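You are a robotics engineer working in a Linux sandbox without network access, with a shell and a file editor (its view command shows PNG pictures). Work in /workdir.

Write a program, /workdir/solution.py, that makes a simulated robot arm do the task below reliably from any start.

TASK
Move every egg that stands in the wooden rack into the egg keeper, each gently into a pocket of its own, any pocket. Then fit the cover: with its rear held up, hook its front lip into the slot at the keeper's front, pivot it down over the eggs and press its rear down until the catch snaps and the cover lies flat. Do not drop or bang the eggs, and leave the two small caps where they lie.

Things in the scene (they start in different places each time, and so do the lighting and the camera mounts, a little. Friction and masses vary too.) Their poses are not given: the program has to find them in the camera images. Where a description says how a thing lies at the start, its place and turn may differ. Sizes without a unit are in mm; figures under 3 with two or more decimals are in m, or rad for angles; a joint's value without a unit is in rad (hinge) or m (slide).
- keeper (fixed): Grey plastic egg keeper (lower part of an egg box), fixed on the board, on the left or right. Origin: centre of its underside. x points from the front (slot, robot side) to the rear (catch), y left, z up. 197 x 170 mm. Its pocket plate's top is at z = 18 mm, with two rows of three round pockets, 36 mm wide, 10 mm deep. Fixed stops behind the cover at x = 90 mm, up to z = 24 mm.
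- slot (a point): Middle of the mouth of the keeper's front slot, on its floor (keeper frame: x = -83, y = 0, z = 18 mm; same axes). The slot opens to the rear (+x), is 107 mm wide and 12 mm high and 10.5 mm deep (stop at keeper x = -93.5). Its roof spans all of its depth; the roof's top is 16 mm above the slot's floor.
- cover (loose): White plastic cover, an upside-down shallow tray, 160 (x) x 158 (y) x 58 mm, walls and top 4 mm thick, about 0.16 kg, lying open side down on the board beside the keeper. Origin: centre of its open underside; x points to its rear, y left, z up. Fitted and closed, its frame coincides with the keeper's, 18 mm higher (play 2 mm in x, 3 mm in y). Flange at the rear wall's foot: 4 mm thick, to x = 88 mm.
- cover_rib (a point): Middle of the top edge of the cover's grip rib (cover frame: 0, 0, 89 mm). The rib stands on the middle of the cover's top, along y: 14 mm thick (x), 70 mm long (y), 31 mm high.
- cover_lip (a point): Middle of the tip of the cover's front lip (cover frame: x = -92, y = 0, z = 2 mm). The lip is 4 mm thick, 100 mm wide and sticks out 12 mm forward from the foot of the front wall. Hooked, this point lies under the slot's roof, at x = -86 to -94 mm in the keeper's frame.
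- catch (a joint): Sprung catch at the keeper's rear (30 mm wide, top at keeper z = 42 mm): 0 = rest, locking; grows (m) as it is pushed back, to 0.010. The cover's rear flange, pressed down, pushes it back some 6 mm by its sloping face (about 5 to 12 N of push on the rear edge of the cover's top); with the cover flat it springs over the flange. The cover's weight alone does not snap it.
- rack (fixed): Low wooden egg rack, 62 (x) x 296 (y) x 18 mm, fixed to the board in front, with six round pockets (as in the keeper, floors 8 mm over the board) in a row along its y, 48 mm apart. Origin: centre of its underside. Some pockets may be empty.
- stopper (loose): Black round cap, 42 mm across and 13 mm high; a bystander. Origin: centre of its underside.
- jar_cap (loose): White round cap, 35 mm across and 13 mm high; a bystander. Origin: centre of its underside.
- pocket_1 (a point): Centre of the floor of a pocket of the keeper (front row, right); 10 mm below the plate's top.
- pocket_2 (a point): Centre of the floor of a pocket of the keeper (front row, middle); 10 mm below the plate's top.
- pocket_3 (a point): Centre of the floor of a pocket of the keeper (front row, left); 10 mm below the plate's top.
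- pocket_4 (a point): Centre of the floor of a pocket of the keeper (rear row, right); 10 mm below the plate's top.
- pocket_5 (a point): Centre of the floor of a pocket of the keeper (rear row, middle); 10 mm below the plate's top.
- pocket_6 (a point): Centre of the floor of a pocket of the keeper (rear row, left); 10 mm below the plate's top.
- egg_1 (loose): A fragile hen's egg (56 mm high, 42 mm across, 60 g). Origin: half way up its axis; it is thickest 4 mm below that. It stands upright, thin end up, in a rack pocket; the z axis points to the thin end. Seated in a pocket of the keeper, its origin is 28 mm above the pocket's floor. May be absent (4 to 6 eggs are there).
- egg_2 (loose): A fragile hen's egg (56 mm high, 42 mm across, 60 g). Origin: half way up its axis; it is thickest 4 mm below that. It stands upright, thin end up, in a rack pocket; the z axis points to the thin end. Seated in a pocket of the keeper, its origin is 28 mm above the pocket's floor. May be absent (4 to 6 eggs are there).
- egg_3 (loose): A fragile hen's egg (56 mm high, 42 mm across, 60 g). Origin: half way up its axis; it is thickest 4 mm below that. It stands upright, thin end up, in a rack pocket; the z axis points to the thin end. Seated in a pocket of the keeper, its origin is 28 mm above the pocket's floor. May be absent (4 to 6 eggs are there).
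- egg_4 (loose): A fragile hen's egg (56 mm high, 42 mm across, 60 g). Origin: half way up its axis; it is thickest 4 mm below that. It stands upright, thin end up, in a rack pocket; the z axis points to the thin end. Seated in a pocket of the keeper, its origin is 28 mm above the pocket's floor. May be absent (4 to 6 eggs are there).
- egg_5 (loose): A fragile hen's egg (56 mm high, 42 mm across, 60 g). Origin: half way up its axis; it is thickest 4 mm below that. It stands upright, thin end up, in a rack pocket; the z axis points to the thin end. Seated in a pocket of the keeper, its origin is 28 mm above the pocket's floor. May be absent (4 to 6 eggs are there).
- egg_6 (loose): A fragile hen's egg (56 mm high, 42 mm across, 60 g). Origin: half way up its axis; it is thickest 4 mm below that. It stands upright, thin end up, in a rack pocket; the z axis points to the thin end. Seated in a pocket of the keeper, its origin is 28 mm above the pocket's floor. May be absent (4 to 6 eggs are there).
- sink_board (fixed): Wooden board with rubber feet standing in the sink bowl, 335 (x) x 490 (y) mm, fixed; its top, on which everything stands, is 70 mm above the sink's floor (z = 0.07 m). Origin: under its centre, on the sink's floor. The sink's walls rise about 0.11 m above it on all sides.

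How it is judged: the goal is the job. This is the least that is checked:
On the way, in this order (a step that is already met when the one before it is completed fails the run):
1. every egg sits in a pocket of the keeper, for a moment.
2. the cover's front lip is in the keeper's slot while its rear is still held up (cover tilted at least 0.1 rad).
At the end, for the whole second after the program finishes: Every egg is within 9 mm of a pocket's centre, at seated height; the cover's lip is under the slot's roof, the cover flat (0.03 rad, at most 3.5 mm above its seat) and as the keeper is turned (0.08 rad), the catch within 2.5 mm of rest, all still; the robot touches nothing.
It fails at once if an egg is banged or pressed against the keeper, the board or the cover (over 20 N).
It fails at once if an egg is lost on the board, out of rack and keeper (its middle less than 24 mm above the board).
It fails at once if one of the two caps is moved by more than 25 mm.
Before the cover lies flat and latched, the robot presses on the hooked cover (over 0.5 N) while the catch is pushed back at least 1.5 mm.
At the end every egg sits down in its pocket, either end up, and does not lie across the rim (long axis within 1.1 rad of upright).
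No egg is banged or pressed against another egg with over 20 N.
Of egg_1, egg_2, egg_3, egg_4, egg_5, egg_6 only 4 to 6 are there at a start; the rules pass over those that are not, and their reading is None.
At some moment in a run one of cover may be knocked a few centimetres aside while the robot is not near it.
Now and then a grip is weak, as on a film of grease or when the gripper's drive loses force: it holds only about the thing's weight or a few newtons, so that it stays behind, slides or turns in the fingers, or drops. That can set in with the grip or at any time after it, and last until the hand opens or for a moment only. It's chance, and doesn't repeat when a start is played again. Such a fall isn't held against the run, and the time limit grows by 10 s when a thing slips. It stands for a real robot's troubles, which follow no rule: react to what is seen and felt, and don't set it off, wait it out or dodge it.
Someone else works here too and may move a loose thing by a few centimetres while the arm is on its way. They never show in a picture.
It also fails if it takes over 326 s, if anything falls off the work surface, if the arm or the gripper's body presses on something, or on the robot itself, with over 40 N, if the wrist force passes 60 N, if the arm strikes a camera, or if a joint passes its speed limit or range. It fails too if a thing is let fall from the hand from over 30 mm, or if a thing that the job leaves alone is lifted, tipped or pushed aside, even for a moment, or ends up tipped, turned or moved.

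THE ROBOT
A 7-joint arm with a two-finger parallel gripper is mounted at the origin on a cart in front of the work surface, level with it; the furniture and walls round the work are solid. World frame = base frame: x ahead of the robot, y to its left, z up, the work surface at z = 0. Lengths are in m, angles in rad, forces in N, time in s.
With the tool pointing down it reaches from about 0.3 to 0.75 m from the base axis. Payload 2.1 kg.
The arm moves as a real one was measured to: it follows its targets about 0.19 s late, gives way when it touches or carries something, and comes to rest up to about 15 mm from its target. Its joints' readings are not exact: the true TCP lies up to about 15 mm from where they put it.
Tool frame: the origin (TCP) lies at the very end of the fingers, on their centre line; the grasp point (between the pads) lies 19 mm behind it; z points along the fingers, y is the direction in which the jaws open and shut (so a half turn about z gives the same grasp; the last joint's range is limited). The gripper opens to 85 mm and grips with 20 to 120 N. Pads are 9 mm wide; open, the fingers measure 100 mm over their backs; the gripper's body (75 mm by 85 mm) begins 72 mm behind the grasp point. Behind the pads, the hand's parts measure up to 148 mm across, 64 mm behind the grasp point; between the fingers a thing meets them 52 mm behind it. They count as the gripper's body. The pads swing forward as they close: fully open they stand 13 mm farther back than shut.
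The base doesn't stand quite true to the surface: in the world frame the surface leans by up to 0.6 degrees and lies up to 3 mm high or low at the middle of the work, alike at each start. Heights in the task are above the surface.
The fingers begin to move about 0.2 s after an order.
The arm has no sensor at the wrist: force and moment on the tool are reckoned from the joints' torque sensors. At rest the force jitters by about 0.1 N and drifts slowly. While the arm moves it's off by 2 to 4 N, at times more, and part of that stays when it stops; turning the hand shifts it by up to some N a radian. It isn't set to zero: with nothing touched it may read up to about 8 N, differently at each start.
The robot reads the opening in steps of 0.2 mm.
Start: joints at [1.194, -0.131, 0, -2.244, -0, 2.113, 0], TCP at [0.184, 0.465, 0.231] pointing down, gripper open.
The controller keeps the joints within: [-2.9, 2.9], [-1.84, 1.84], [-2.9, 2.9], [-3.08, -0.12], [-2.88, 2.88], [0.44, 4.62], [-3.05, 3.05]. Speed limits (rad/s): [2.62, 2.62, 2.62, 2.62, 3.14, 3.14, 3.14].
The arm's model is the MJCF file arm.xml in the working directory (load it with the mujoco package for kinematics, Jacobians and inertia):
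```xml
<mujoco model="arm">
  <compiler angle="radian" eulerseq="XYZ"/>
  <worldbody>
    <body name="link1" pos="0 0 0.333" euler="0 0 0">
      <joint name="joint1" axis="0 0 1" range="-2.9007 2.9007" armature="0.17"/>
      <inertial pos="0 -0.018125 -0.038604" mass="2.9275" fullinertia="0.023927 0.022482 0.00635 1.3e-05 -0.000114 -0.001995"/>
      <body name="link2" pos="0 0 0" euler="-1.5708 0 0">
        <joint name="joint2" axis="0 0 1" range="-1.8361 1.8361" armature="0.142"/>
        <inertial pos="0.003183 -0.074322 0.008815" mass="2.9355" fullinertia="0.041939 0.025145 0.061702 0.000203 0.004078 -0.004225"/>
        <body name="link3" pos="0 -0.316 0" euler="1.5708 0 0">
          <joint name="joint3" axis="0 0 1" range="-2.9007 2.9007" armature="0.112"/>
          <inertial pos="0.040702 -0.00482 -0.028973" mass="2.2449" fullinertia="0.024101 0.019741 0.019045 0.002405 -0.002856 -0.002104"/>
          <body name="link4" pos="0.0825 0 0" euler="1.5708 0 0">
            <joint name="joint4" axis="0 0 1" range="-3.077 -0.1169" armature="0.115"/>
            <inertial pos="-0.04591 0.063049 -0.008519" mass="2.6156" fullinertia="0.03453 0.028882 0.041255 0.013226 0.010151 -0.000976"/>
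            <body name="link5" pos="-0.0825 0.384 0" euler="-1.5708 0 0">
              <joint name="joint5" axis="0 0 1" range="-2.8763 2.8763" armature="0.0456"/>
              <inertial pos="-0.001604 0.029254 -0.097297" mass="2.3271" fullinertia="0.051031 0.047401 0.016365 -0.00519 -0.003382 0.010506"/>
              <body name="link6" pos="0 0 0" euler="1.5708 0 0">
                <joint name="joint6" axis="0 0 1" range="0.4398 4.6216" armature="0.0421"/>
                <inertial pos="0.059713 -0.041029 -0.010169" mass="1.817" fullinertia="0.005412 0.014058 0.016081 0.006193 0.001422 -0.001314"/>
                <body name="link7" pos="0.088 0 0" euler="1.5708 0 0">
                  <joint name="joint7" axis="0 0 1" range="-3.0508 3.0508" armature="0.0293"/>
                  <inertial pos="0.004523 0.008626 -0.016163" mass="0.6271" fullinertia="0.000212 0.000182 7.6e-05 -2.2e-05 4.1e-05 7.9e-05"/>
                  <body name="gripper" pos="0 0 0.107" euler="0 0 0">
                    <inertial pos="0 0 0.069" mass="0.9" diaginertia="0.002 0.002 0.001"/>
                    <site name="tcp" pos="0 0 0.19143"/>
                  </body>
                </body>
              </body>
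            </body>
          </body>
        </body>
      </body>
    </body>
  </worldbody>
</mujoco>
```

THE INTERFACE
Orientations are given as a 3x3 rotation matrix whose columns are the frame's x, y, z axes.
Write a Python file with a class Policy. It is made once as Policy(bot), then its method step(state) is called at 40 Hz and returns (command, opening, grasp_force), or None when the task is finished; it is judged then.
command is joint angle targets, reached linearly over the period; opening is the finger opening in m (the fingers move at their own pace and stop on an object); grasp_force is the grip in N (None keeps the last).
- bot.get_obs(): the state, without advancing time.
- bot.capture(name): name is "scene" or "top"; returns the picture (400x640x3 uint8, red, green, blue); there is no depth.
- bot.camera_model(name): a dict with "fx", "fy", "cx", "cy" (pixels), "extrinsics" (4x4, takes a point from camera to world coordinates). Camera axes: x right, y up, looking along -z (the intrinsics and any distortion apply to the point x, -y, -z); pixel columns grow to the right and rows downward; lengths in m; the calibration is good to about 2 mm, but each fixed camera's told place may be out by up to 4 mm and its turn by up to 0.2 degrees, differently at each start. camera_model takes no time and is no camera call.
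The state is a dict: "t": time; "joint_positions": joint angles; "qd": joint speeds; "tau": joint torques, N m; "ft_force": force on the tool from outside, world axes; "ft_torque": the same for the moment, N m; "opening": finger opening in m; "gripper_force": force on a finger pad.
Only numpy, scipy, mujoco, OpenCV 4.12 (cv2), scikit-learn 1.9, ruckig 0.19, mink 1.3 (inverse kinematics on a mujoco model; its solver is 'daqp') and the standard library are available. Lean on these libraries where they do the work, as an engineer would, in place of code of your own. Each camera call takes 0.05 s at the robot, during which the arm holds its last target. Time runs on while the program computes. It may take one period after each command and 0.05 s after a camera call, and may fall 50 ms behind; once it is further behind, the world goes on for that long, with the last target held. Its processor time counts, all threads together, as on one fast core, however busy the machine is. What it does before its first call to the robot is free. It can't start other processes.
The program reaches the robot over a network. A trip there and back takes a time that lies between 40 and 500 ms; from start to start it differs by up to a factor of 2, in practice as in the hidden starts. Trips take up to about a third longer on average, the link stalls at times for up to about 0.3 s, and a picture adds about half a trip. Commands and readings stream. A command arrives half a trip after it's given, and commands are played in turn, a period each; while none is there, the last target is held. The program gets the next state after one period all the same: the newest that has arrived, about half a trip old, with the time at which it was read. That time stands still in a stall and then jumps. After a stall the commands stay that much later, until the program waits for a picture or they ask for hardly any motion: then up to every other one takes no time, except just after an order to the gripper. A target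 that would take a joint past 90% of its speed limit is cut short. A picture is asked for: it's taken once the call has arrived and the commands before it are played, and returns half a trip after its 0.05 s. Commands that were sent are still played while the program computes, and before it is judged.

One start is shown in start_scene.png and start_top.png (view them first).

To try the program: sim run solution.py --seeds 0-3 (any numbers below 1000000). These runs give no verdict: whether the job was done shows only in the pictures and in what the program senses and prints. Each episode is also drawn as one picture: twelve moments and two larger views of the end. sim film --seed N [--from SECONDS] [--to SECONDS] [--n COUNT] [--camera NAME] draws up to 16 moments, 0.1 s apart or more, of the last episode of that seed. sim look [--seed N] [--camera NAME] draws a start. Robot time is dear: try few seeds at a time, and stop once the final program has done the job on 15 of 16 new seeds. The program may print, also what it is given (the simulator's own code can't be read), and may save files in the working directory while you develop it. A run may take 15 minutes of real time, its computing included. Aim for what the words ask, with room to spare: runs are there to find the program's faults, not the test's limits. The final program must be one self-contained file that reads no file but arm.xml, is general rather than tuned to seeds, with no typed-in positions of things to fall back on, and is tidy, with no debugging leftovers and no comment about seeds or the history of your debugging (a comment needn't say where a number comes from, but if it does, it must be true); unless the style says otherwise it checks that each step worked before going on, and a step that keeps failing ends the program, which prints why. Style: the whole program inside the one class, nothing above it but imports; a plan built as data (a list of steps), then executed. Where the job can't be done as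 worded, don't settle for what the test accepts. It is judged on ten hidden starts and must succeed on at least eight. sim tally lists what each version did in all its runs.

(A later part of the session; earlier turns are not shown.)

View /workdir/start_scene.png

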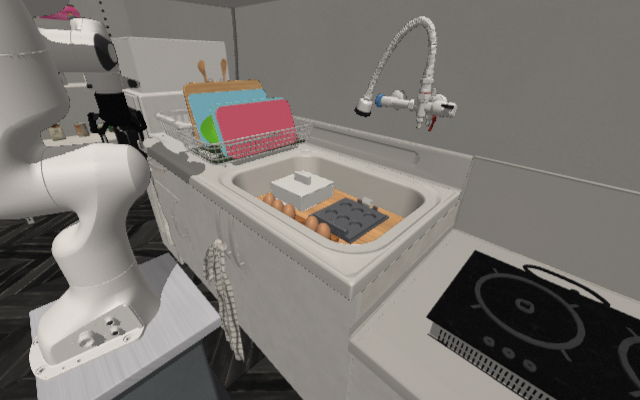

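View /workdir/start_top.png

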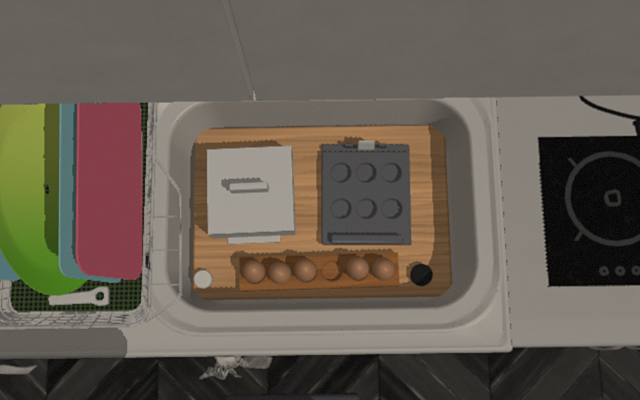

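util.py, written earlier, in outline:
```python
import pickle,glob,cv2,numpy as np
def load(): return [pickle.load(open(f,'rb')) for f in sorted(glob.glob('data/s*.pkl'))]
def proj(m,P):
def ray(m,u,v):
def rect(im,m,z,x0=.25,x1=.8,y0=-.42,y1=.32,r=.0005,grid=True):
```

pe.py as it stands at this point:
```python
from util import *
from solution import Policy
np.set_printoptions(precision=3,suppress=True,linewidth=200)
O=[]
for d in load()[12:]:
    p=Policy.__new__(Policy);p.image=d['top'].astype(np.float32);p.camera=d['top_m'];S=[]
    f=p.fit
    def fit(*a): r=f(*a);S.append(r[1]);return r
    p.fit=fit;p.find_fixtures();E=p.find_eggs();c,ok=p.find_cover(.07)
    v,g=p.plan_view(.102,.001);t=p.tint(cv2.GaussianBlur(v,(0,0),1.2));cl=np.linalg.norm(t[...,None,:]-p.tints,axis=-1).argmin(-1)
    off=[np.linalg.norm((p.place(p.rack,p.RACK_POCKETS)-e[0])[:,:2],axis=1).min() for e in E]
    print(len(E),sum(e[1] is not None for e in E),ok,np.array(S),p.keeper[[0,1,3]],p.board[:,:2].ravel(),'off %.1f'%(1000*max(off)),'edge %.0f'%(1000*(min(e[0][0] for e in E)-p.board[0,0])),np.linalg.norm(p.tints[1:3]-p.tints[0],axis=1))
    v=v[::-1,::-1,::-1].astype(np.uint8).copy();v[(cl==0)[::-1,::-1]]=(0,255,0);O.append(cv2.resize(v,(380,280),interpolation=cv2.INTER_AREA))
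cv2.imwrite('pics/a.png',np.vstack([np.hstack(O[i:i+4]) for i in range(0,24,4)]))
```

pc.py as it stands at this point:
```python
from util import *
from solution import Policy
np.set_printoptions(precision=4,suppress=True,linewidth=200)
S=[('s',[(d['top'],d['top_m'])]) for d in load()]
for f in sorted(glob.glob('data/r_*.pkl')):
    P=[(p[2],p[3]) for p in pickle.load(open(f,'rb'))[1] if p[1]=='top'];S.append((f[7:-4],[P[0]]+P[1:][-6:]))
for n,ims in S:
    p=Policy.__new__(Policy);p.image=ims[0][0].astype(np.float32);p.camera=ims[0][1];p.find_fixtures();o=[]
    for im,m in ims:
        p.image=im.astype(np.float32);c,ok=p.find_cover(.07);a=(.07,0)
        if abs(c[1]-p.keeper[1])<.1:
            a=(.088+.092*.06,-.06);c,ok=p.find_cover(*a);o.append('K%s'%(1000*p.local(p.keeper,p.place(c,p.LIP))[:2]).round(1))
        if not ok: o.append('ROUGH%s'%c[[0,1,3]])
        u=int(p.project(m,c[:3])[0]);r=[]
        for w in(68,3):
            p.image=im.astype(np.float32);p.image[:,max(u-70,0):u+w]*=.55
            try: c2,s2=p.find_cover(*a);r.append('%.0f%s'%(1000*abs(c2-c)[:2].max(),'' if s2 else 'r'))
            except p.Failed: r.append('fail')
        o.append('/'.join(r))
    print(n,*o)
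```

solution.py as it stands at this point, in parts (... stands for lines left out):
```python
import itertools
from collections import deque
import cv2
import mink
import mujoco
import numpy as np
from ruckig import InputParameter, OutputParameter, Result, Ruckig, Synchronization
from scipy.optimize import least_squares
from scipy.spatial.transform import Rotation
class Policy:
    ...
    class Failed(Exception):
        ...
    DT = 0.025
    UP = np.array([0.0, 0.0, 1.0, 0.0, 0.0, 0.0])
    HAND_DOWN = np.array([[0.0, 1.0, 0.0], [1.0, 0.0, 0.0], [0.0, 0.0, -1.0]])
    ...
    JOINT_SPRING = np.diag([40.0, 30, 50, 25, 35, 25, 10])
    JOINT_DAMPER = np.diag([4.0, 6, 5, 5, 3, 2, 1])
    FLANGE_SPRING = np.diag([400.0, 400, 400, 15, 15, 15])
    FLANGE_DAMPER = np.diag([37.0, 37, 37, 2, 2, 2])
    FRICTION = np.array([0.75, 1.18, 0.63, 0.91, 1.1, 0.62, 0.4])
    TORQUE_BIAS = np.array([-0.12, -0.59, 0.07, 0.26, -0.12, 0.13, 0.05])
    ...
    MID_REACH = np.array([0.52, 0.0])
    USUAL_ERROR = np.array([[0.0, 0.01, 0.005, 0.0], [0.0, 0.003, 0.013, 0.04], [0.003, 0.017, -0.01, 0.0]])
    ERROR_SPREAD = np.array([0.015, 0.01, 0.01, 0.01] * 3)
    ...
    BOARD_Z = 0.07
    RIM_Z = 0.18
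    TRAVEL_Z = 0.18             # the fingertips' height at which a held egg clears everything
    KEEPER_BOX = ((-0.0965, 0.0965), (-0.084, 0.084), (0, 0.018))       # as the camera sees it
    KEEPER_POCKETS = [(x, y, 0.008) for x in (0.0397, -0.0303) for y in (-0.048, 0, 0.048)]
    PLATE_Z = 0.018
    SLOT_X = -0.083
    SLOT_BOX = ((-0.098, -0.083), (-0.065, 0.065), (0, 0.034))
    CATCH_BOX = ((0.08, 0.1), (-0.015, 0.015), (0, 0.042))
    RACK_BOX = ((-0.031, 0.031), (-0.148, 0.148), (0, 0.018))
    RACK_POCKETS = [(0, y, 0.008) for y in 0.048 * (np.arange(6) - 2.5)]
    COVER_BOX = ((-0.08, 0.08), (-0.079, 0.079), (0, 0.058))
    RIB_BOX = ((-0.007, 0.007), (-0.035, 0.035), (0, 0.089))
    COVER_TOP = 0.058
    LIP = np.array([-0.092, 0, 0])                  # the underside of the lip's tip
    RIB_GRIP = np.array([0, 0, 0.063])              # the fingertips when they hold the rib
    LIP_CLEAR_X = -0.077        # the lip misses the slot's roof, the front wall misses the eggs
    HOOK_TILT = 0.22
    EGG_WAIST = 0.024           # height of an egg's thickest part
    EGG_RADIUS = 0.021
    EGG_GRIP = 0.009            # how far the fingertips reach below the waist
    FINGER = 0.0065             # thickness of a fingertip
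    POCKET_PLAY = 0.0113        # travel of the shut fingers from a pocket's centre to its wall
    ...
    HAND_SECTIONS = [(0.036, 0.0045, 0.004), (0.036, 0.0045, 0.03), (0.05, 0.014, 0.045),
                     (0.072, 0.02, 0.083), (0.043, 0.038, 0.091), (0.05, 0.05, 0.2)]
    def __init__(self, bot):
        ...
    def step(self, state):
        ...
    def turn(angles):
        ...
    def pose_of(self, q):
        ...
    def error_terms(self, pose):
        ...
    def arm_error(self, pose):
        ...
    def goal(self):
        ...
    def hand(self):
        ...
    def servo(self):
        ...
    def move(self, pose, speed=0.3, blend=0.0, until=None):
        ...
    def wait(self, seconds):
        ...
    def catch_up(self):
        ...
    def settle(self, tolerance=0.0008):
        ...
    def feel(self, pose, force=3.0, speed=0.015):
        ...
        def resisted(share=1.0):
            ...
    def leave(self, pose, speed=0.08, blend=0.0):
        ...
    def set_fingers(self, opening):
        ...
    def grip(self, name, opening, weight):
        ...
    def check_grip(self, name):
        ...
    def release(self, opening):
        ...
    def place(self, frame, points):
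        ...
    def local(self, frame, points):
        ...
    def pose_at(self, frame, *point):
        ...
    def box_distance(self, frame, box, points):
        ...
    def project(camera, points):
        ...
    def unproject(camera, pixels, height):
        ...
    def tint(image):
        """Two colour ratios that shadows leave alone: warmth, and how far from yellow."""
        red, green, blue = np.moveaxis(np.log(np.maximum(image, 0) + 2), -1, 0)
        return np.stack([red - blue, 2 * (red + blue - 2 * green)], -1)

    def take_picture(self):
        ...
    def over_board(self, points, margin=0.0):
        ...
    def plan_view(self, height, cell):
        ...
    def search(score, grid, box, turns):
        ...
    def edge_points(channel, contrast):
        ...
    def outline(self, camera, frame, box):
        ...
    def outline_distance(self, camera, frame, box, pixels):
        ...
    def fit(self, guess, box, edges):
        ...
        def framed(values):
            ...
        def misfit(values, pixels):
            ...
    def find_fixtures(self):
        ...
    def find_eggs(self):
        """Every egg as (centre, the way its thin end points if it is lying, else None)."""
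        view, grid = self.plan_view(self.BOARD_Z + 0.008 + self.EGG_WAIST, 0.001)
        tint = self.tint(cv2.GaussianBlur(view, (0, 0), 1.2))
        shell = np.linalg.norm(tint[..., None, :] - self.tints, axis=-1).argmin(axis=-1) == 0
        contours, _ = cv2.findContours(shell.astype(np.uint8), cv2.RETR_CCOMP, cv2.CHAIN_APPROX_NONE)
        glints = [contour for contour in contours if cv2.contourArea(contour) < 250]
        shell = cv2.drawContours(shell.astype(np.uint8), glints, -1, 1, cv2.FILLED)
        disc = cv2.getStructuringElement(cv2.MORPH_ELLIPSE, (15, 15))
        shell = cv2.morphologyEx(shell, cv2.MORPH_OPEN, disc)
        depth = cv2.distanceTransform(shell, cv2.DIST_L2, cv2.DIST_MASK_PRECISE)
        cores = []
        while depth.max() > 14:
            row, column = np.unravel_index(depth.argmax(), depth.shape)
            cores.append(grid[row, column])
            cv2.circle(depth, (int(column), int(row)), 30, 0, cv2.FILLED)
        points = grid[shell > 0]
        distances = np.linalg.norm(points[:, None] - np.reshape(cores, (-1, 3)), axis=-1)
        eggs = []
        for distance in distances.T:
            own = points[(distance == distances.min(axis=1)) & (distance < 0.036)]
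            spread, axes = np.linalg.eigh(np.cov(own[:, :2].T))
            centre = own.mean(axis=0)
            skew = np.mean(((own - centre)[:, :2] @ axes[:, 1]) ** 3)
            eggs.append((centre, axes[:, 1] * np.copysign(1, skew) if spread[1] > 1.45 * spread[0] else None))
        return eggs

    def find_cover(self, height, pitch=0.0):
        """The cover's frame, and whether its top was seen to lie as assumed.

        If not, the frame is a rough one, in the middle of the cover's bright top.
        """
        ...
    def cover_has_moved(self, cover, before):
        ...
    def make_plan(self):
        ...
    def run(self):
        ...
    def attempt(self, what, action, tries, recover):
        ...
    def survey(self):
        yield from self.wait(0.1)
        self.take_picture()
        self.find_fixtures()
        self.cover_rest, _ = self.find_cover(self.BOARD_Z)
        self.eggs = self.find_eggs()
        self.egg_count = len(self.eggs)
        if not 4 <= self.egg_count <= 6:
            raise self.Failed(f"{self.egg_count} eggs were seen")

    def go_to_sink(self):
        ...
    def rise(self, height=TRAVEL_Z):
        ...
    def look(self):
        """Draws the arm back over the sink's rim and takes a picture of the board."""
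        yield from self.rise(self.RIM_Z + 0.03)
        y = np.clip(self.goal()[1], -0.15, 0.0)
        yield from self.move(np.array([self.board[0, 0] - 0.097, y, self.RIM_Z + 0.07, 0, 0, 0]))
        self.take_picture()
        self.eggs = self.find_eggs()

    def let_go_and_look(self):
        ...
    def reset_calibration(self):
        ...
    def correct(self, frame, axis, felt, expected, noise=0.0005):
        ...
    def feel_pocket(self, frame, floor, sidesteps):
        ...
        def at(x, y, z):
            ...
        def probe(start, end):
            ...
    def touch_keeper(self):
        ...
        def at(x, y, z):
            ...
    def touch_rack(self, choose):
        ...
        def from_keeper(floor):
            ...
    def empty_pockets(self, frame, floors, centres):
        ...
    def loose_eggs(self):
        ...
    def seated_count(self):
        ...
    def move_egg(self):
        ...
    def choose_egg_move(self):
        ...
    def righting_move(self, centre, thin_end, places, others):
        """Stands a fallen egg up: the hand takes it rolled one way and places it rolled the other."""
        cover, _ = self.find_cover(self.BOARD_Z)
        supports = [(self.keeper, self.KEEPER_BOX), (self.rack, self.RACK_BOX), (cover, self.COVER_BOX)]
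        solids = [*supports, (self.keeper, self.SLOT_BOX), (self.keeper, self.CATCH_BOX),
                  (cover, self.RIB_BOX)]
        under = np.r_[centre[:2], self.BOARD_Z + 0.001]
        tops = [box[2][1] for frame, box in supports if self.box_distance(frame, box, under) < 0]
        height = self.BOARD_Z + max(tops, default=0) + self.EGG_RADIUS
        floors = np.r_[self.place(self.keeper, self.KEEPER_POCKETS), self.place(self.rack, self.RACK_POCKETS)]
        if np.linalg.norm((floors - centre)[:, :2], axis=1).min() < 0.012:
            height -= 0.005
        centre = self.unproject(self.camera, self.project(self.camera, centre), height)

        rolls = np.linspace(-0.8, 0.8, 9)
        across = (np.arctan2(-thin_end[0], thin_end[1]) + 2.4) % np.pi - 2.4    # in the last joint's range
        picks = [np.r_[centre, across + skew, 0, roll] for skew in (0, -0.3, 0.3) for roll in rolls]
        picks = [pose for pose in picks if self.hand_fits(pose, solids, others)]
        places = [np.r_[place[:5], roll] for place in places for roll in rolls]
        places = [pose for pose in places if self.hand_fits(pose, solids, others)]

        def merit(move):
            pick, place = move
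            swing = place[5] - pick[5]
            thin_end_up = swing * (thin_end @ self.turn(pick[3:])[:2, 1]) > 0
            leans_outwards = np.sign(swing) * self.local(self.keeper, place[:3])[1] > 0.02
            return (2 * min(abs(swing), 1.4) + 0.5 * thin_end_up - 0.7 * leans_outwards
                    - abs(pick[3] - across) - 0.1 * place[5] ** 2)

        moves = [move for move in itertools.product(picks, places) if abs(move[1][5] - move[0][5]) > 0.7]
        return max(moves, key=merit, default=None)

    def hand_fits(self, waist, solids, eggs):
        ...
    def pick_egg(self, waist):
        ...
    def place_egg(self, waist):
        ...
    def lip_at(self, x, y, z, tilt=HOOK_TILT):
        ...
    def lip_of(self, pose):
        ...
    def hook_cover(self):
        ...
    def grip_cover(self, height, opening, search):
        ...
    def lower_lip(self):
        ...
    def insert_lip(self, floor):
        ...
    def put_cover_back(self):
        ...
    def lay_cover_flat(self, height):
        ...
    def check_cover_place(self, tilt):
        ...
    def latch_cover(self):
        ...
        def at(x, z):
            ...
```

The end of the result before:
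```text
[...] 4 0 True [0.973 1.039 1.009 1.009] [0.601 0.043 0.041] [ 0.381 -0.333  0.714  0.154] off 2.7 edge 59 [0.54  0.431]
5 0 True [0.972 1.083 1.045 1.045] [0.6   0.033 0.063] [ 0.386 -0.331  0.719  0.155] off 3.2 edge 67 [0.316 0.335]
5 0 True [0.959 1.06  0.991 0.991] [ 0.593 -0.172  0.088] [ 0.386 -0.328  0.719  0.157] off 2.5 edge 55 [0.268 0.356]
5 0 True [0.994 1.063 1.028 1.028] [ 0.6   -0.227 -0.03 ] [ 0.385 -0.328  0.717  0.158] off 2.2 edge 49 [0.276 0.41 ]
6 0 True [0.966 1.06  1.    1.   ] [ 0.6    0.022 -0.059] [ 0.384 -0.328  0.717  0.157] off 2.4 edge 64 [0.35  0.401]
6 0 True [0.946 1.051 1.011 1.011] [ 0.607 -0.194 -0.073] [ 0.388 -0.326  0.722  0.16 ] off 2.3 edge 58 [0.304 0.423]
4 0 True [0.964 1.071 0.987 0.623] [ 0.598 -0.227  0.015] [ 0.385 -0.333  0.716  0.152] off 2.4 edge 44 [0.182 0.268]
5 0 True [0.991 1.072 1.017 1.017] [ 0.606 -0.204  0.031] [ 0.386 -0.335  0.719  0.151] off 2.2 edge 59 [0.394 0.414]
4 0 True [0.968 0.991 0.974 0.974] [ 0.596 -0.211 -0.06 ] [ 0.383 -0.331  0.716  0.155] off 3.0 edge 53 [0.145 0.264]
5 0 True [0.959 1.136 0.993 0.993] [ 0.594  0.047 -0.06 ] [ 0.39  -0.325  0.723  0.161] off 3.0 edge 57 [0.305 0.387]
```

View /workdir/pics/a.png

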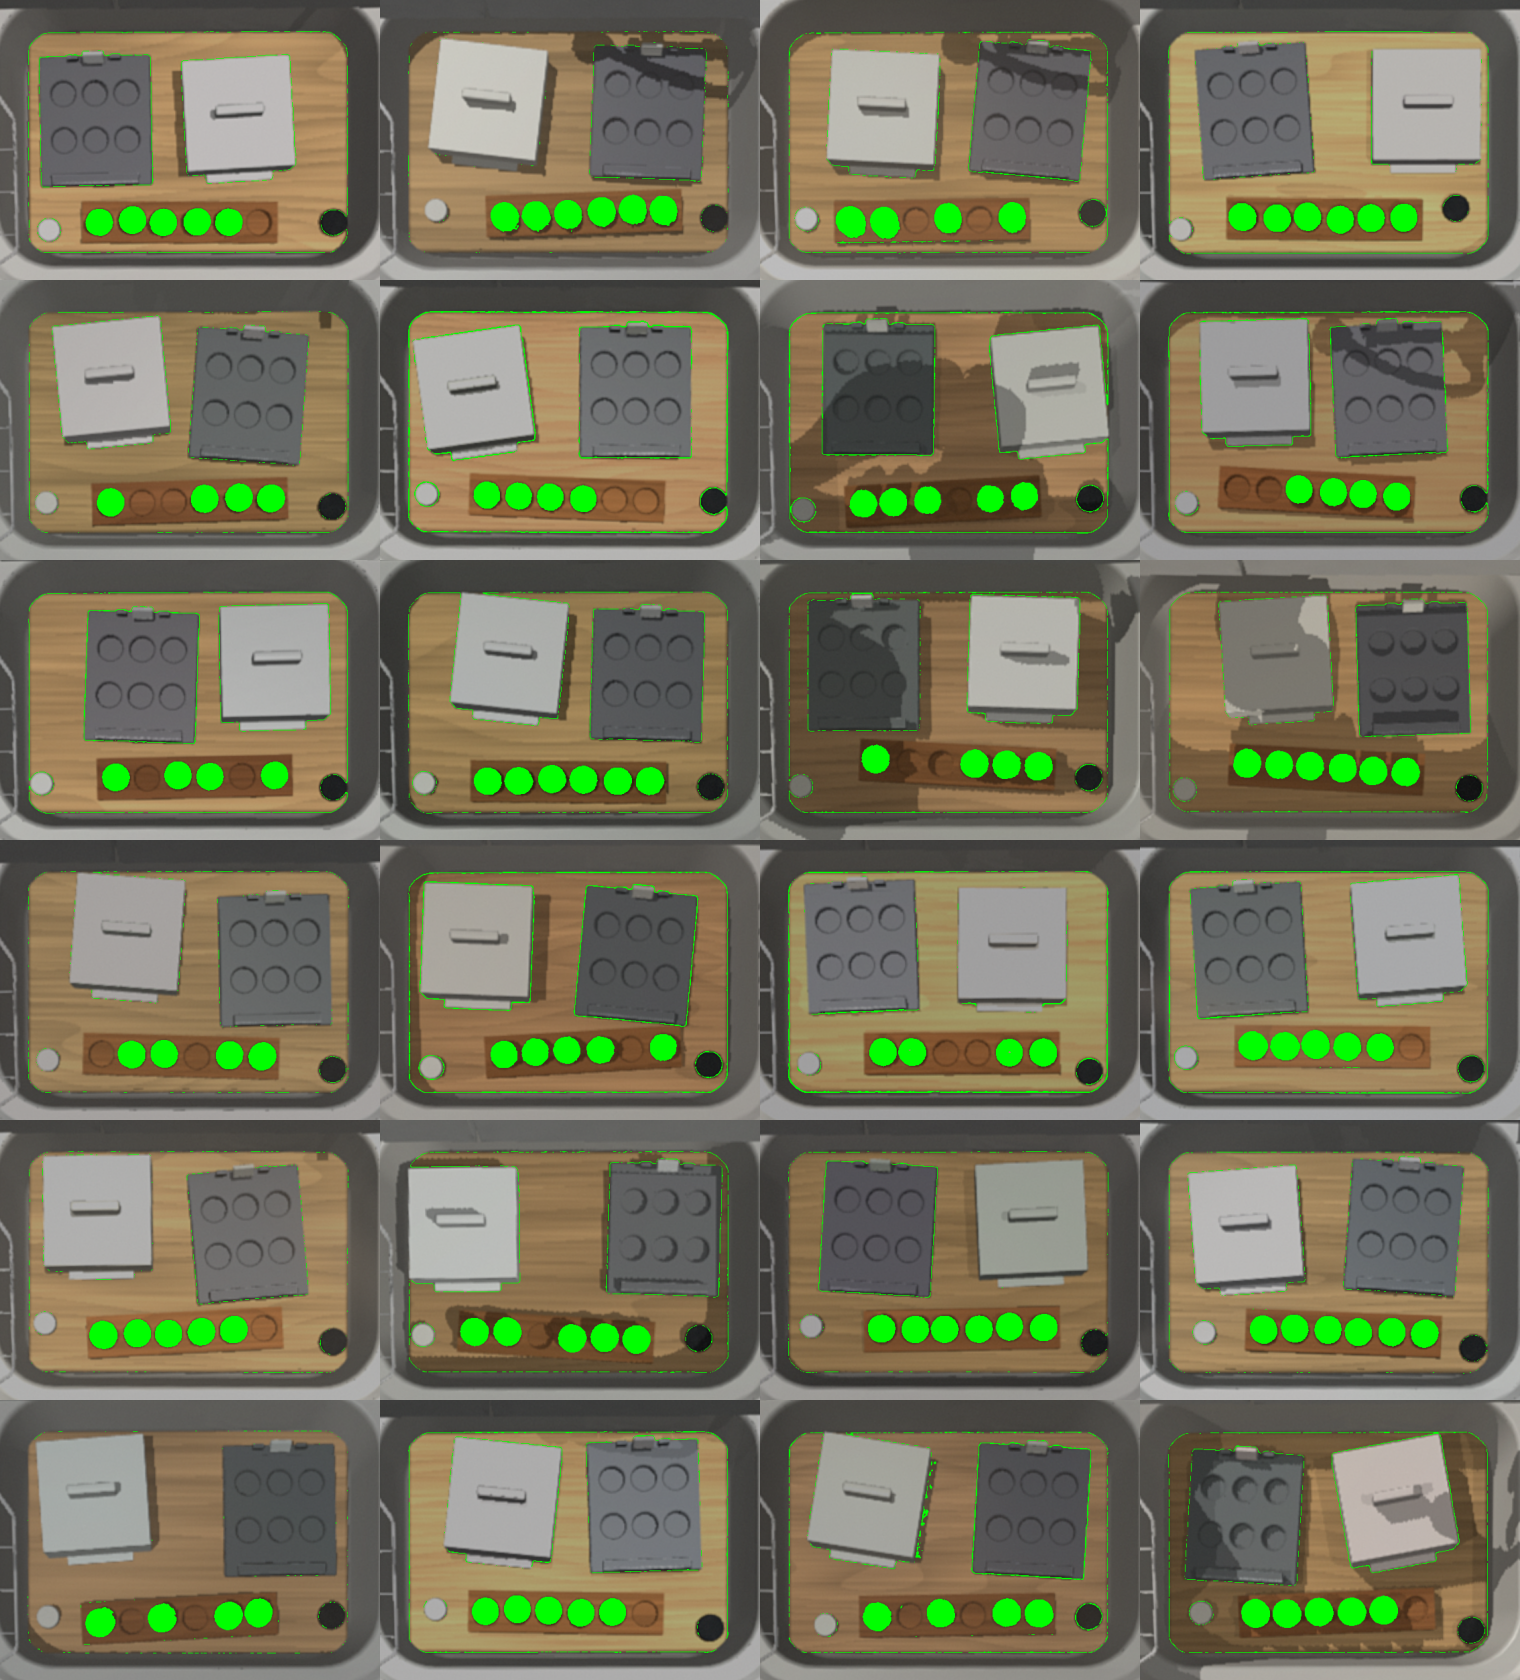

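```bash
cd /workdir; cat > pf.py <<'E'
from util import *
from solution import Policy
np.set_printoptions(precision=2,suppress=True,linewidth=200)
O=[];D=load()[12:]
for i in (2,22,20,6):
    d=D[i];p=Policy.__new__(Policy);p.image=d['top'].astype(np.float32);p.camera=d['top_m'];p.find_fixtures()
    v,g=p.plan_view(.102,.001);t=p.tint(cv2.GaussianBlur(v,(0,0),1.2));print(p.tints.tolist())
    f=lambda a:np.dstack([a.clip(0,255).astype(np.uint8)]*3)
    O.append(np.hstack([x[::-1,::-1] for x in(v[...,::-1].astype(np.uint8),f(128+300*(t[...,0]-p.tints[0,0])),f(128+300*(t[...,1]-p.tints[0,1])))]))
w=min(o.shape[1] for o in O);cv2.imwrite('pics/a.png',np.vstack([o[:,:w] for o in O]))
E
python pf.py
```

View /workdir/pics/a.png

```text
[[0.5572381019592285, 0.0032510757446289062], [0.5781755447387695, -0.29465293884277344], [0.7978935241699219, -0.12466621398925781], [0.02828073501586914, 0.061008453369140625], [0.05058741569519043, -0.07250499725341797]]
[[0.5494375228881836, -0.005639076232910156], [0.5528194904327393, -0.15043354034423828], [0.7945911884307861, -0.10448646545410156], [-0.01443624496459961, 0.06311225891113281], [0.041030168533325195, -0.08819961547851562]]
[[0.5245847702026367, -0.0018987655639648438], [0.5050082206726074, -0.1826772689819336], [0.7803714275360107, -0.08033180236816406], [-0.038106441497802734, -0.06368255615234375], [-0.011642932891845703, -0.08946037292480469]]
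[[0.5606527328491211, -0.009031295776367188], [0.6088533401489258, -0.21077966690063477], [0.9195573329925537, -0.2705106735229492], [-0.03704094886779785, -0.11207962036132812], [0.04864835739135742, -0.09589385986328125]]
```

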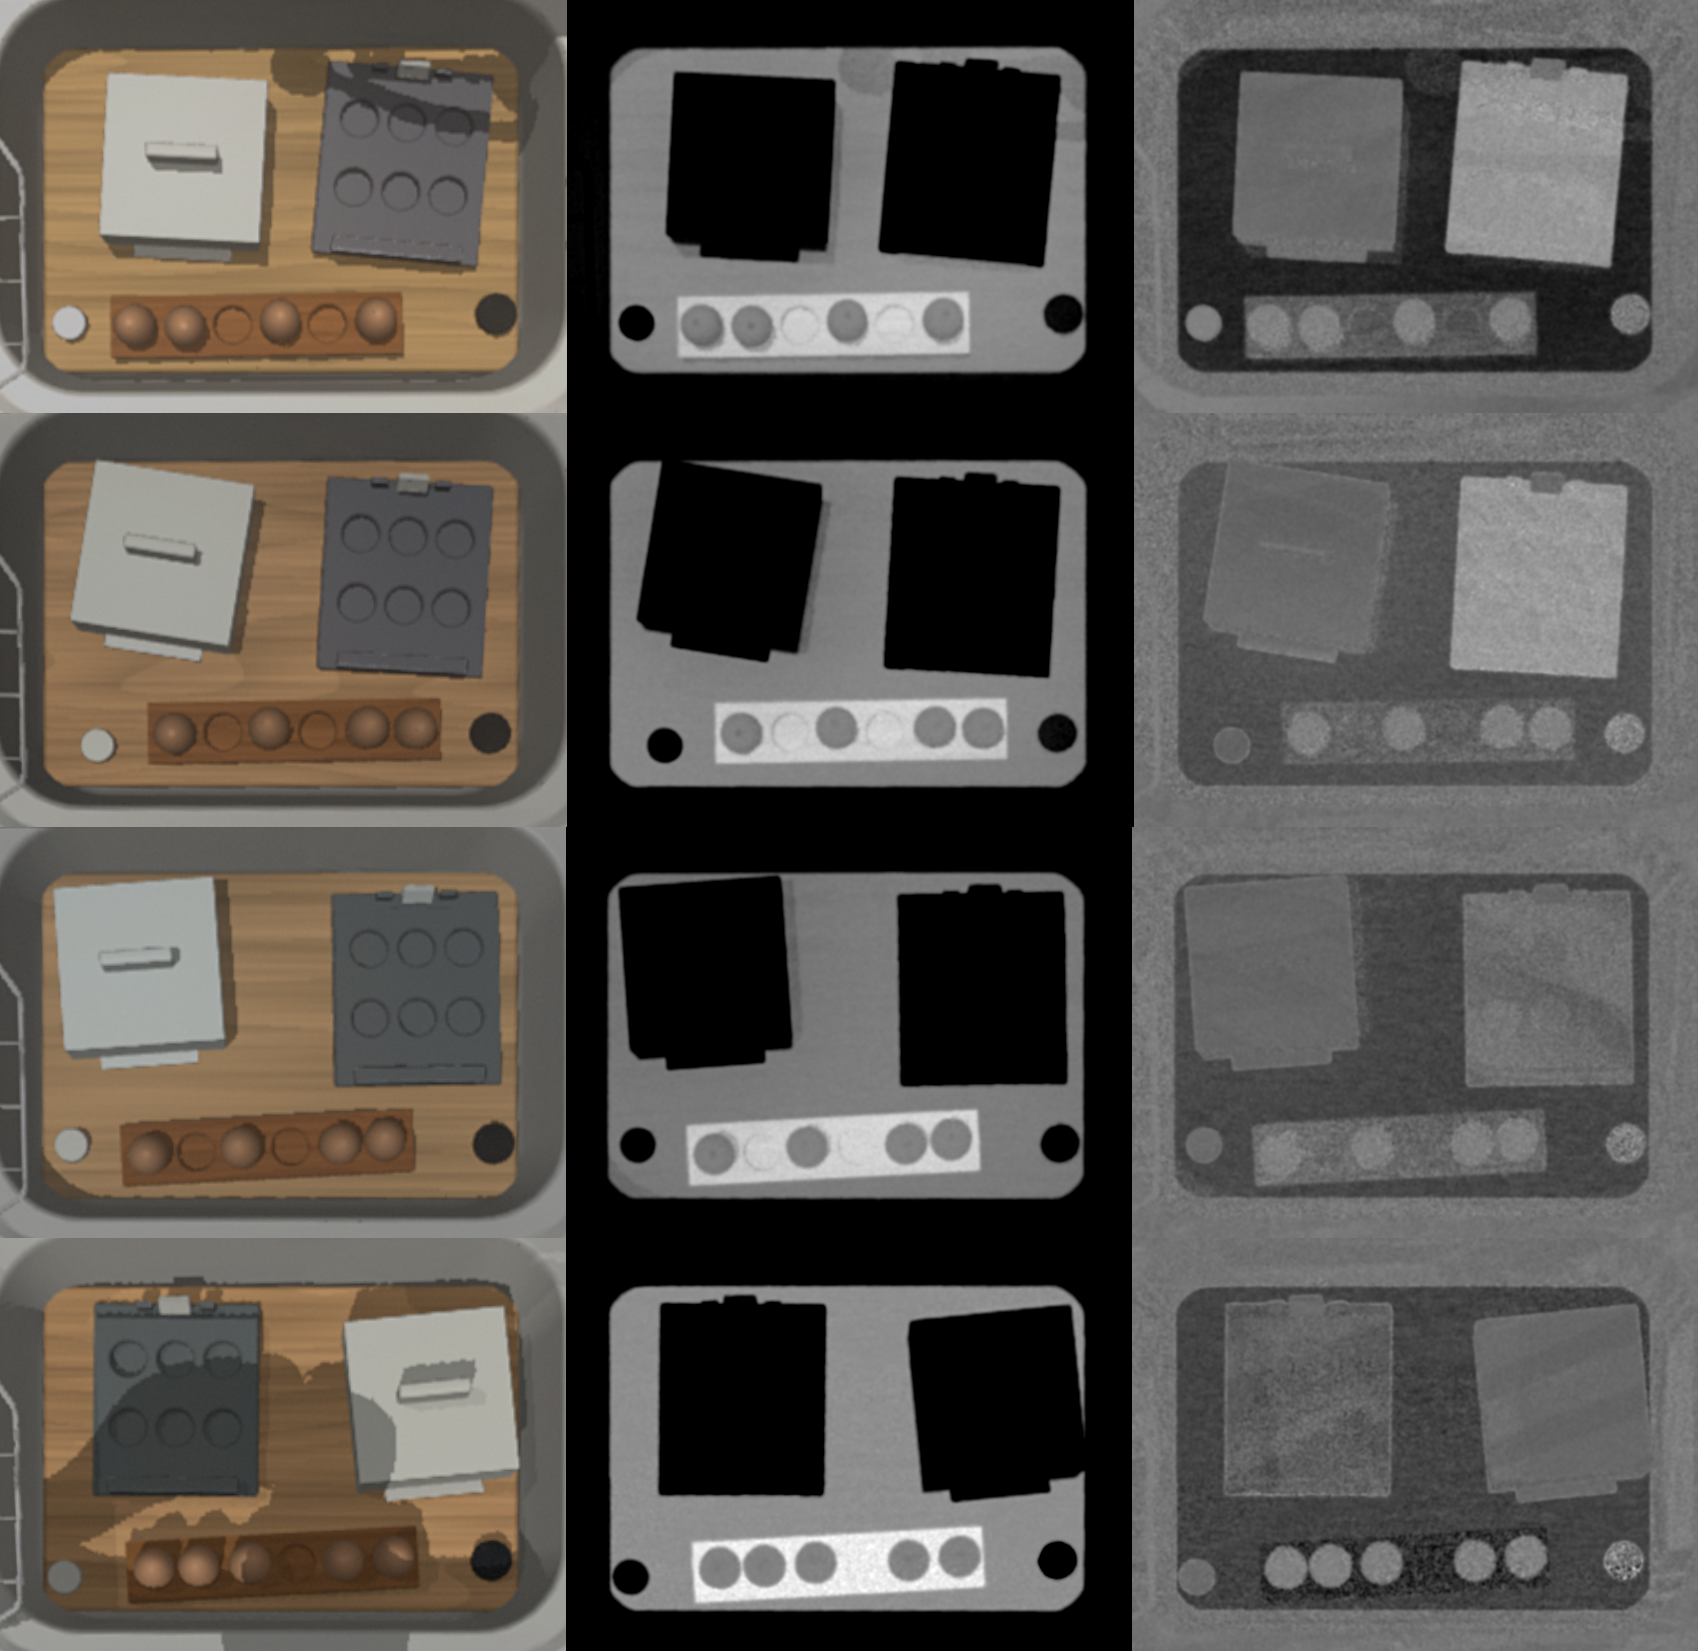

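```bash
cd /workdir; python -c "
from util import *
for i,d in enumerate(load()[12:]): print(i,np.percentile(cv2.blur(d['top'],(3,3)).reshape(-1,3),[.1,1],axis=0).tolist())
"; grep -n "def take_picture" -A4 solution.py; grep -c "the reading has drifted" solution.py
```

```text
0 [[10.0, 10.0, 10.0], [12.0, 11.0, 12.0]]
1 [[15.0, 15.0, 15.0], [20.0, 19.0, 19.0]]
2 [[16.0, 16.0, 15.0], [21.0, 21.0, 20.0]]
3 [[9.0, 9.0, 9.0], [11.0, 10.0, 10.0]]
4 [[10.0, 10.0, 11.0], [12.0, 12.0, 12.0]]
5 [[9.0, 9.0, 9.0], [11.0, 10.0, 11.0]]
6 [[9.0, 9.0, 10.0], [11.0, 11.0, 11.0]]
7 [[6.0, 6.0, 6.0], [8.0, 8.0, 8.0]]
8 [[9.0, 9.0, 9.0], [11.0, 10.0, 11.0]]
9 [[7.0, 7.0, 7.0], [9.0, 9.0, 9.0]]
10 [[9.0, 9.0, 9.0], [11.0, 11.0, 11.0]]
11 [[10.0, 10.0, 10.0], [12.0, 11.0, 11.0]]
12 [[9.0, 9.0, 9.0], [12.0, 11.0, 11.0]]
13 [[8.0, 8.0, 8.0], [10.0, 10.0, 9.0]]
14 [[7.0, 6.0, 7.0], [8.0, 8.0, 8.0]]
15 [[7.0, 7.0, 8.0], [9.0, 9.0, 10.0]]
16 [[15.0, 15.0, 15.0], [18.0, 18.0, 18.0]]
17 [[10.0, 10.0, 11.0], [12.0, 12.0, 12.0]]
18 [[7.0, 6.0, 7.0], [8.0, 8.0, 8.0]]
19 [[8.0, 9.0, 9.0], [10.0, 10.0, 11.0]]
20 [[13.0, 13.0, 13.0], [16.0, 16.0, 16.0]]
21 [[8.0, 8.0, 8.0], [10.0, 9.0, 10.0]]
22 [[7.0, 7.0, 8.0], [10.0, 10.0, 10.0]]
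23 [[12.0, 12.0, 11.0], [14.0, 13.0, 13.0]]
298:    def take_picture(self):
299-        self.image = self.bot.capture("top").astype(np.float32)
300-        self.camera = self.bot.camera_model("top")
301-
302-    def over_board(self, points, margin=0.0):
1
```

```bash
cd /workdir; cat > pg.py <<'E'
from util import *
from solution import Policy
import sys
D=load();R=[pickle.load(open(f,'rb')) for f in sorted(glob.glob('data/r_*.pkl'))]
for off in(-2,4,8,12):
    class P(Policy):
        @staticmethod
        def tint(image):
            r,g,b=np.moveaxis(np.log(np.maximum(image-off,2 if off<0 else 6)),-1,0);return np.stack([r-b,2*(r+b-2*g)],-1)
    bad=[];sh=[];mo=[]
    for i,d in enumerate(D):
        p=P.__new__(P);im=d['top'].astype(np.float32);p.image=im;p.camera=d['top_m'];p.find_fixtures();E=p.find_eggs()
        mo.append(max(np.linalg.norm((p.place(p.rack,p.RACK_POCKETS)-e[0])[:,:2],axis=1).min() for e in E))
        if i-12 in(6,10,11,23): continue
        s=11 if i-12 in(2,20,22,1,16) or i in(6,10) else 0
        im=im.copy();im[:,280:380]=(im[:,280:380]-s)*.5+s+np.random.default_rng(0).normal(0,1.2,im[:,280:380].shape);p.image=im.astype(np.float32);F=p.find_eggs()
        if len(F)!=len(E) or any(f[1] is not None for f in F): bad.append((i,len(E),len(F)))
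        else: sh.append(max(min(np.linalg.norm(e[0]-f[0]) for f in F) for e in E))
    cnt=[]
    for L,Ps,X in R:
        T=[q for q in Ps if q[1]=='top'];p=P.__new__(P);p.image=T[0][2].astype(np.float32);p.camera=T[0][3];p.find_fixtures();c=''
        for q in T[:5]: p.image=q[2].astype(np.float32);F=p.find_eggs();c+=str(len(F))+'L'*sum(f[1] is not None for f in F)
        cnt.append(c)
    print(off,'bad',bad,'shift',(1000*np.sort(sh)[-4:]).round(1),'off pocket',(1000*np.sort(mo)[-4:]).round(1),cnt,flush=True)
E
python pg.py
```

```text
-2 bad [(13, 6, 6), (14, 4, 4), (32, 4, 4), (34, 4, 4)] shift [1.3 1.4 2.2 2.3] off pocket [3.2 3.3 3.4 4.3] ['44444', '66666', '66655', '44444', '55555', '55555', '55', '44', '55555', '66566', '66666']
4 bad [(1, 6, 5), (3, 5, 5), (17, 4, 3), (34, 4, 4)] shift [1.9 2.1 2.4 2.9] off pocket [3.3 3.5 3.9 4. ] ['44444', '66666', '66655', '44444', '55555', '55555', '55', '44', '55555', '66566', '66666']
8 bad [(0, 6, 5), (1, 6, 2), (3, 5, 5), (7, 5, 3), (9, 4, 2), (11, 4, 3), (17, 4, 1), (19, 4, 3), (25, 5, 3), (29, 5, 4), (34, 4, 3)] shift [2.1 2.4 2.5 2.8] off pocket [3.4 3.5 3.5 3.9] ['44444', '66666', '66655', '44444', '55555', '55555', '55', '44', '55555', '66566', '66666']
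12 bad [(0, 6, 2), (1, 6, 2), (2, 4, 1), (3, 5, 3), (5, 5, 3), (7, 5, 3), (8, 6, 2), (9, 4, 2), (11, 4, 2), (12, 5, 3), (16, 4, 3), (17, 4, 1), (19, 4, 1), (20, 4, 2), (21, 6, 3), (25, 5, 1), (27, 5, 3), (29, 5, 4), (30, 6, 2), (31, 6, 5), (32, 4, 4), (34, 4, 3)] shift [1.7 1.7 2.3 3.5] off pocket [3.6 3.7 3.7 3.9] ['44444', '66666', '66655', '44444', '55555', '55555', '55', '44', '55555', '66566', '66666']
```

```bash
cd /workdir; cp solution.py sol_prev.py; python - <<'E'
s=open('solution.py').read()
def rep(a,b):
    global s
    assert a in s,a
    s=s.replace(a,b)
rep("np.log(np.maximum(image, 0) + 2)","np.log(np.maximum(image, 2))")
rep('''.argmin(axis=-1) == 0
''','''.argmin(axis=-1) == 0
        # Gloss pales the rack's shaded parts, so there the limit is kept close to the shell's warmth.
        on_rack = self.box_distance(self.rack, self.RACK_BOX, grid - [0, 0, 0.024]) < -0.003
        shell[on_rack] = tint[on_rack, 0] < self.tints[0, 0] + LIM
''')
open('/tmp/t.py','w').write(s)
E
cat > pg.py <<'E'
from util import *
D=load();R=[pickle.load(open(f,'rb')) for f in sorted(glob.glob('data/r_*.pkl'))]
for lim in(.07,.09,.11,.13):
    ns={'LIM':lim};exec(open('/tmp/t.py').read(),ns);P=ns['Policy']
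    bad=[];sh=[];mo=[]
    for i,d in enumerate(D):
        p=P.__new__(P);im=d['top'].astype(np.float32);p.image=im;p.camera=d['top_m'];p.find_fixtures();E=p.find_eggs()
        mo.append(max(np.linalg.norm((p.place(p.rack,p.RACK_POCKETS)-e[0])[:,:2],axis=1).min() for e in E))
        if i-12 in(6,10,11,23): continue
        s=11 if i-12 in(2,20,22,1,16) or i in(6,10) else 0
        im=im.copy();im[:,280:380]=(im[:,280:380]-s)*.5+s+np.random.default_rng(0).normal(0,1.2,im[:,280:380].shape);p.image=im.astype(np.float32);F=p.find_eggs()
        if len(F)!=len(E) or any(f[1] is not None for f in F): bad.append((i,len(E),len(F)))
        else: sh.append(max(min(np.linalg.norm(e[0]-f[0]) for f in F) for e in E))
    cnt=[]
    for L,Ps,X in R:
        T=[q for q in Ps if q[1]=='top'];p=P.__new__(P);p.image=T[0][2].astype(np.float32);p.camera=T[0][3];p.find_fixtures();c=''
        for q in T[:5]: p.image=q[2].astype(np.float32);F=p.find_eggs();c+=str(len(F))+'L'*sum(f[1] is not None for f in F)
        cnt.append(c)
    print(lim,'bad',bad,'shift',(1000*np.sort(sh)[-4:]).round(1),'off pocket',(1000*np.sort(mo)[-4:]).round(1),cnt,flush=True)
E
python pg.py
```

```text
0.07 bad [(13, 6, 6)] shift [0.6 0.7 0.7 0.9] off pocket [3.1 3.2 3.3 3.7] ['44444', '66666', '66655', '44444', '55555', '55555', '55', '44', '55555', '66566', '66666']
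0.09 bad [(13, 6, 6)] shift [0.6 0.6 0.8 0.9] off pocket [3.2 3.3 3.6 3.7] ['44444', '66666', '66655', '44444', '55555', '55555', '55', '44', '55555', '66566', '66666']
0.11 bad [(13, 6, 6)] shift [0.8 0.8 1.  1. ] off pocket [3.3 3.3 3.7 4. ] ['44444', '66666', '66655', '44444', '55555', '55555', '55', '44', '55555', '66566', '66666']
0.13 bad [(13, 6, 6)] shift [0.8 0.9 1.  1.3] off pocket [3.2 3.2 3.7 4. ] ['44L444', '66666', '66655', '44444', '55555', '55555', '55', '44', '55555', '66566', '66666']
```

```bash
cd /workdir; cat > ph.py <<'E'
from util import *
D=load();src=open('/tmp/t.py').read().replace("        disc = cv2","        self.dbg=(view,tint,shell.copy())\n        disc = cv2")
ns={'LIM':.08};exec(src,ns);P=ns['Policy'];O=[]
for i in(13,34):
    d=D[i];p=P.__new__(P);im=d['top'].astype(np.float32);p.image=im;p.camera=d['top_m'];p.find_fixtures();s=11
    im=im.copy();im[:,280:380]=(im[:,280:380]-s)*.5+s;p.image=im;F=p.find_eggs();print(p.tints,[(f[0][:2].round(3),f[1]) for f in F])
    v,t,m=p.dbg;f=lambda a:np.dstack([a.clip(0,255).astype(np.uint8)]*3)
    O.append(np.hstack([x[:200][::-1,::-1] for x in(v[...,::-1].astype(np.uint8),f(128+400*(t[...,0]-p.tints[0,0])),f(m*255))]))
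w=min(o.shape[1] for o in O);cv2.imwrite('pics/a.png',np.vstack([o[:,:w] for o in O]))
E
python ph.py
```

View /workdir/pics/a.png

```text
[[ 0.5339041   0.01089859]
 [ 0.52952576 -0.26490593]
 [ 0.82825375 -0.19174957]
 [-0.02774763  0.06584549]
 [ 0.04611325 -0.06457043]] [(array([ 0.451, -0.132]), None), (array([ 0.447, -0.082]), None), (array([ 0.445, -0.034]), None), (array([0.443, 0.011]), array([-0.80507344, -0.59317514])), (array([ 0.455, -0.177]), None), (array([ 0.454, -0.224]), None)]
[[ 0.5623801  -0.0091753 ]
 [ 0.56366444 -0.156456  ]
 [ 0.8173257  -0.11643982]
 [-0.01488233  0.06485748]
 [ 0.04153538 -0.08931732]] [(array([ 0.441, -0.074]), None), (array([ 0.442, -0.173]), None), (array([0.436, 0.021]), None), (array([ 0.441, -0.22 ]), None)]
```

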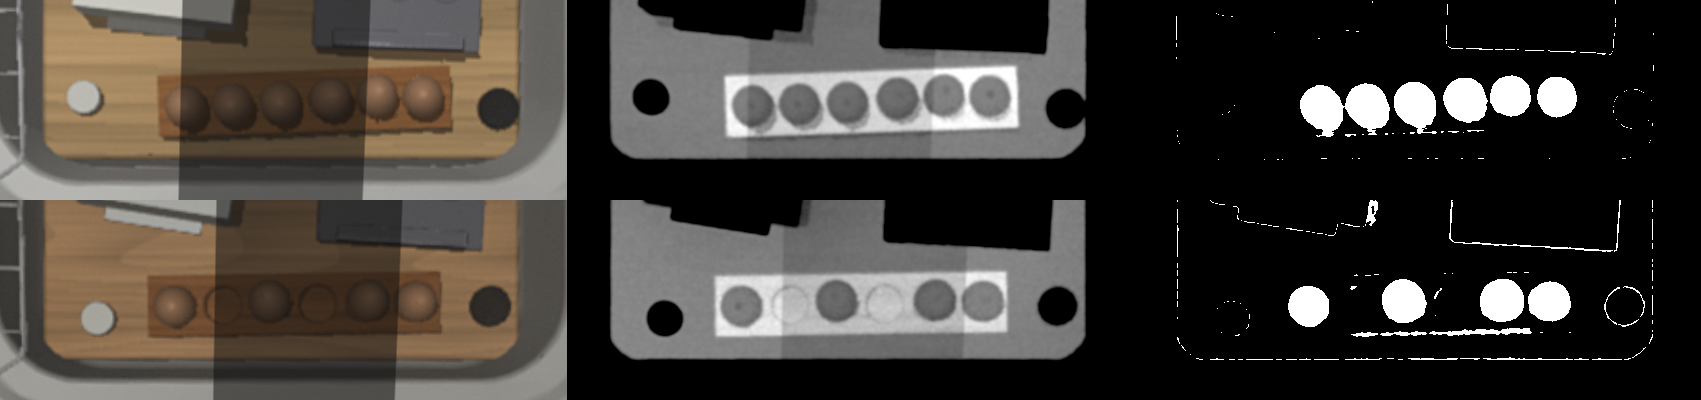

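```bash
cd /workdir; python - <<'E'
s=open('/tmp/t.py').read().replace("+ LIM","+ 0.08")
def rep(a,b):
    global s
    assert a in s,a
    s=s.replace(a,b)
rep('''else None))
        return eggs
''','''else None))
        return sorted(eggs, key=lambda egg: self.pocket_distance(egg[0]))

    def pocket_distance(self, centre):
        """How far a point is, seen from above, from the nearest pocket of the keeper or the rack."""
        floors = np.r_[self.place(self.keeper, self.KEEPER_POCKETS), self.place(self.rack, self.RACK_POCKETS)]
        return np.linalg.norm((floors - centre)[:, :2], axis=1).min()
''')
rep('''"""Every egg as (centre, the way its thin end points if it is lying, else None)."""''','''"""Every egg as (centre, the way its thin end points if it is lying, else None).

        Those nearest to a pocket come first, as the surest to be eggs.
        """''')
rep('''        floors = np.r_[self.place(self.keeper, self.KEEPER_POCKETS), self.place(self.rack, self.RACK_POCKETS)]
        if np.linalg.norm((floors - centre)[:, :2], axis=1).min() < 0.012:
''','''        if self.pocket_distance(centre) < 0.012:
''')
rep('''        self.eggs = self.find_eggs()
        self.egg_count''','''        self.eggs = [egg for egg in self.find_eggs() if self.pocket_distance(egg[0]) < 0.012]
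        self.egg_count''')
rep('''        self.take_picture()
        self.eggs = self.find_eggs()
''','''        self.take_picture()
        self.eggs = self.find_eggs()[:self.egg_count]
''')
rep("Two colour ratios that shadows leave alone","Two colour ratios that shadows hardly change")
open('solution.py','w').write(s)
E
python pe.py | cut -c1-45 | tr '\n' ';'; echo; python pc.py | tail -11 | cut -c1-170
```

```text
5 0 True [0.988 0.984 1.026 1.026] [0.587 0.0;6 0 True [0.995 1.025 0.993 0.993] [ 0.602 -0;4 0 True [0.996 1.024 0.976 0.976] [ 0.599 -0;6 0 True [0.967 0.968 1.053 1.053] [0.601 0.0;4 0 True [0.979 1.012 0.976 0.976] [ 0.587 -0;4 0 True [0.929 1.045 0.991 0.991] [ 0.601 -0;5 0 True [0.989 0.823 0.989 0.989] [ 0.601  0;4 0 True [0.97  1.024 1.004 1.004] [ 0.604 -0;4 0 True [0.982 0.826 1.007 1.007] [ 0.59  -0;6 0 True [0.971 1.032 0.973 0.877] [ 0.595 -0;4 0 True [0.975 1.047 1.005 0.655] [0.603 0.0;6 0 True [0.987 0.967 0.998 0.998] [ 0.602 -0;4 0 True [0.994 0.985 1.001 0.893] [ 0.591 -0;5 0 True [0.978 1.041 0.996 0.996] [ 0.595 -0;4 0 True [0.973 1.039 1.009 1.009] [0.601 0.0;5 0 True [0.972 1.083 1.045 1.045] [0.6   0.0;5 0 True [0.959 1.06  0.991 0.991] [ 0.593 -0;5 0 True [0.994 1.061 1.028 1.028] [ 0.6   -0;6 0 True [0.966 1.075 1.    1.   ] [ 0.6    0;6 0 True [0.946 1.046 1.011 1.011] [ 0.607 -0;4 0 True [0.964 1.07  0.987 0.623] [ 0.598 -0;5 0 True [0.991 1.061 1.017 1.017] [ 0.606 -0;4 0 True [0.968 0.984 0.974 0.974] [ 0.596 -0;5 0 True [0.959 1.136 0.993 0.993] [ 0.594  0;
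5740_1751 0/0 0/0 K[-93.    0.2] 0/0 K[-92.9   0.2] 0/0 K[-93.    0.2] 0/0 K[-93.    0.2] 0/0 K[-93.    0.2] 0/0
5854_62 0/0 0/0 0/0 0/0 0/0 K[-92.5  -0. ] 0/0 K[-89.   -0.1] 0/0
5868_1527 0/8 ROUGH[0.6638 0.107  0.01  ] 0r/fail 0/0 K[-93.   -0.8] 0/0 K[-92.4  -1. ] 0/0
5873_119 0/0 0/0 0/0 0/0 0/0 K[-93.2  -2.6] 0/0 K[-89.7  -2.4] 0/0
5906_265 0/0 0/0 K[-93.1  -1.5] 0/0 K[-93.1  -1.5] 0/0 K[-93.1  -1.5] 0/0 K[-93.1  -1.5] 0/0 K[-93.1  -1.5] 0/0
5937_2112 0/0 0/0 0/0 0/0 0/0 K[-93.6   1.8] 0/0 K[-89.5   1.9] 0/0
5937_2218 0/0 0/0
5938_211 0/0 0/0
6002_1735 0/0 0/0 0/0 0/0 0/0 K[-93.2   1.1] 0/0 K[-90.   1.] 0/0
6003_2227 0/0 0/0 K[-116.4    3.8] 67/73 0/0 0/0 K[-91.3  -1.2] 0/0 K[-89.4  -1. ] 0/3
6068_2219 0/0 0/0 0/0 0/0 0/0 K[-92.9   1. ] 0/0 K[-88.2   0.8] 0/2
```

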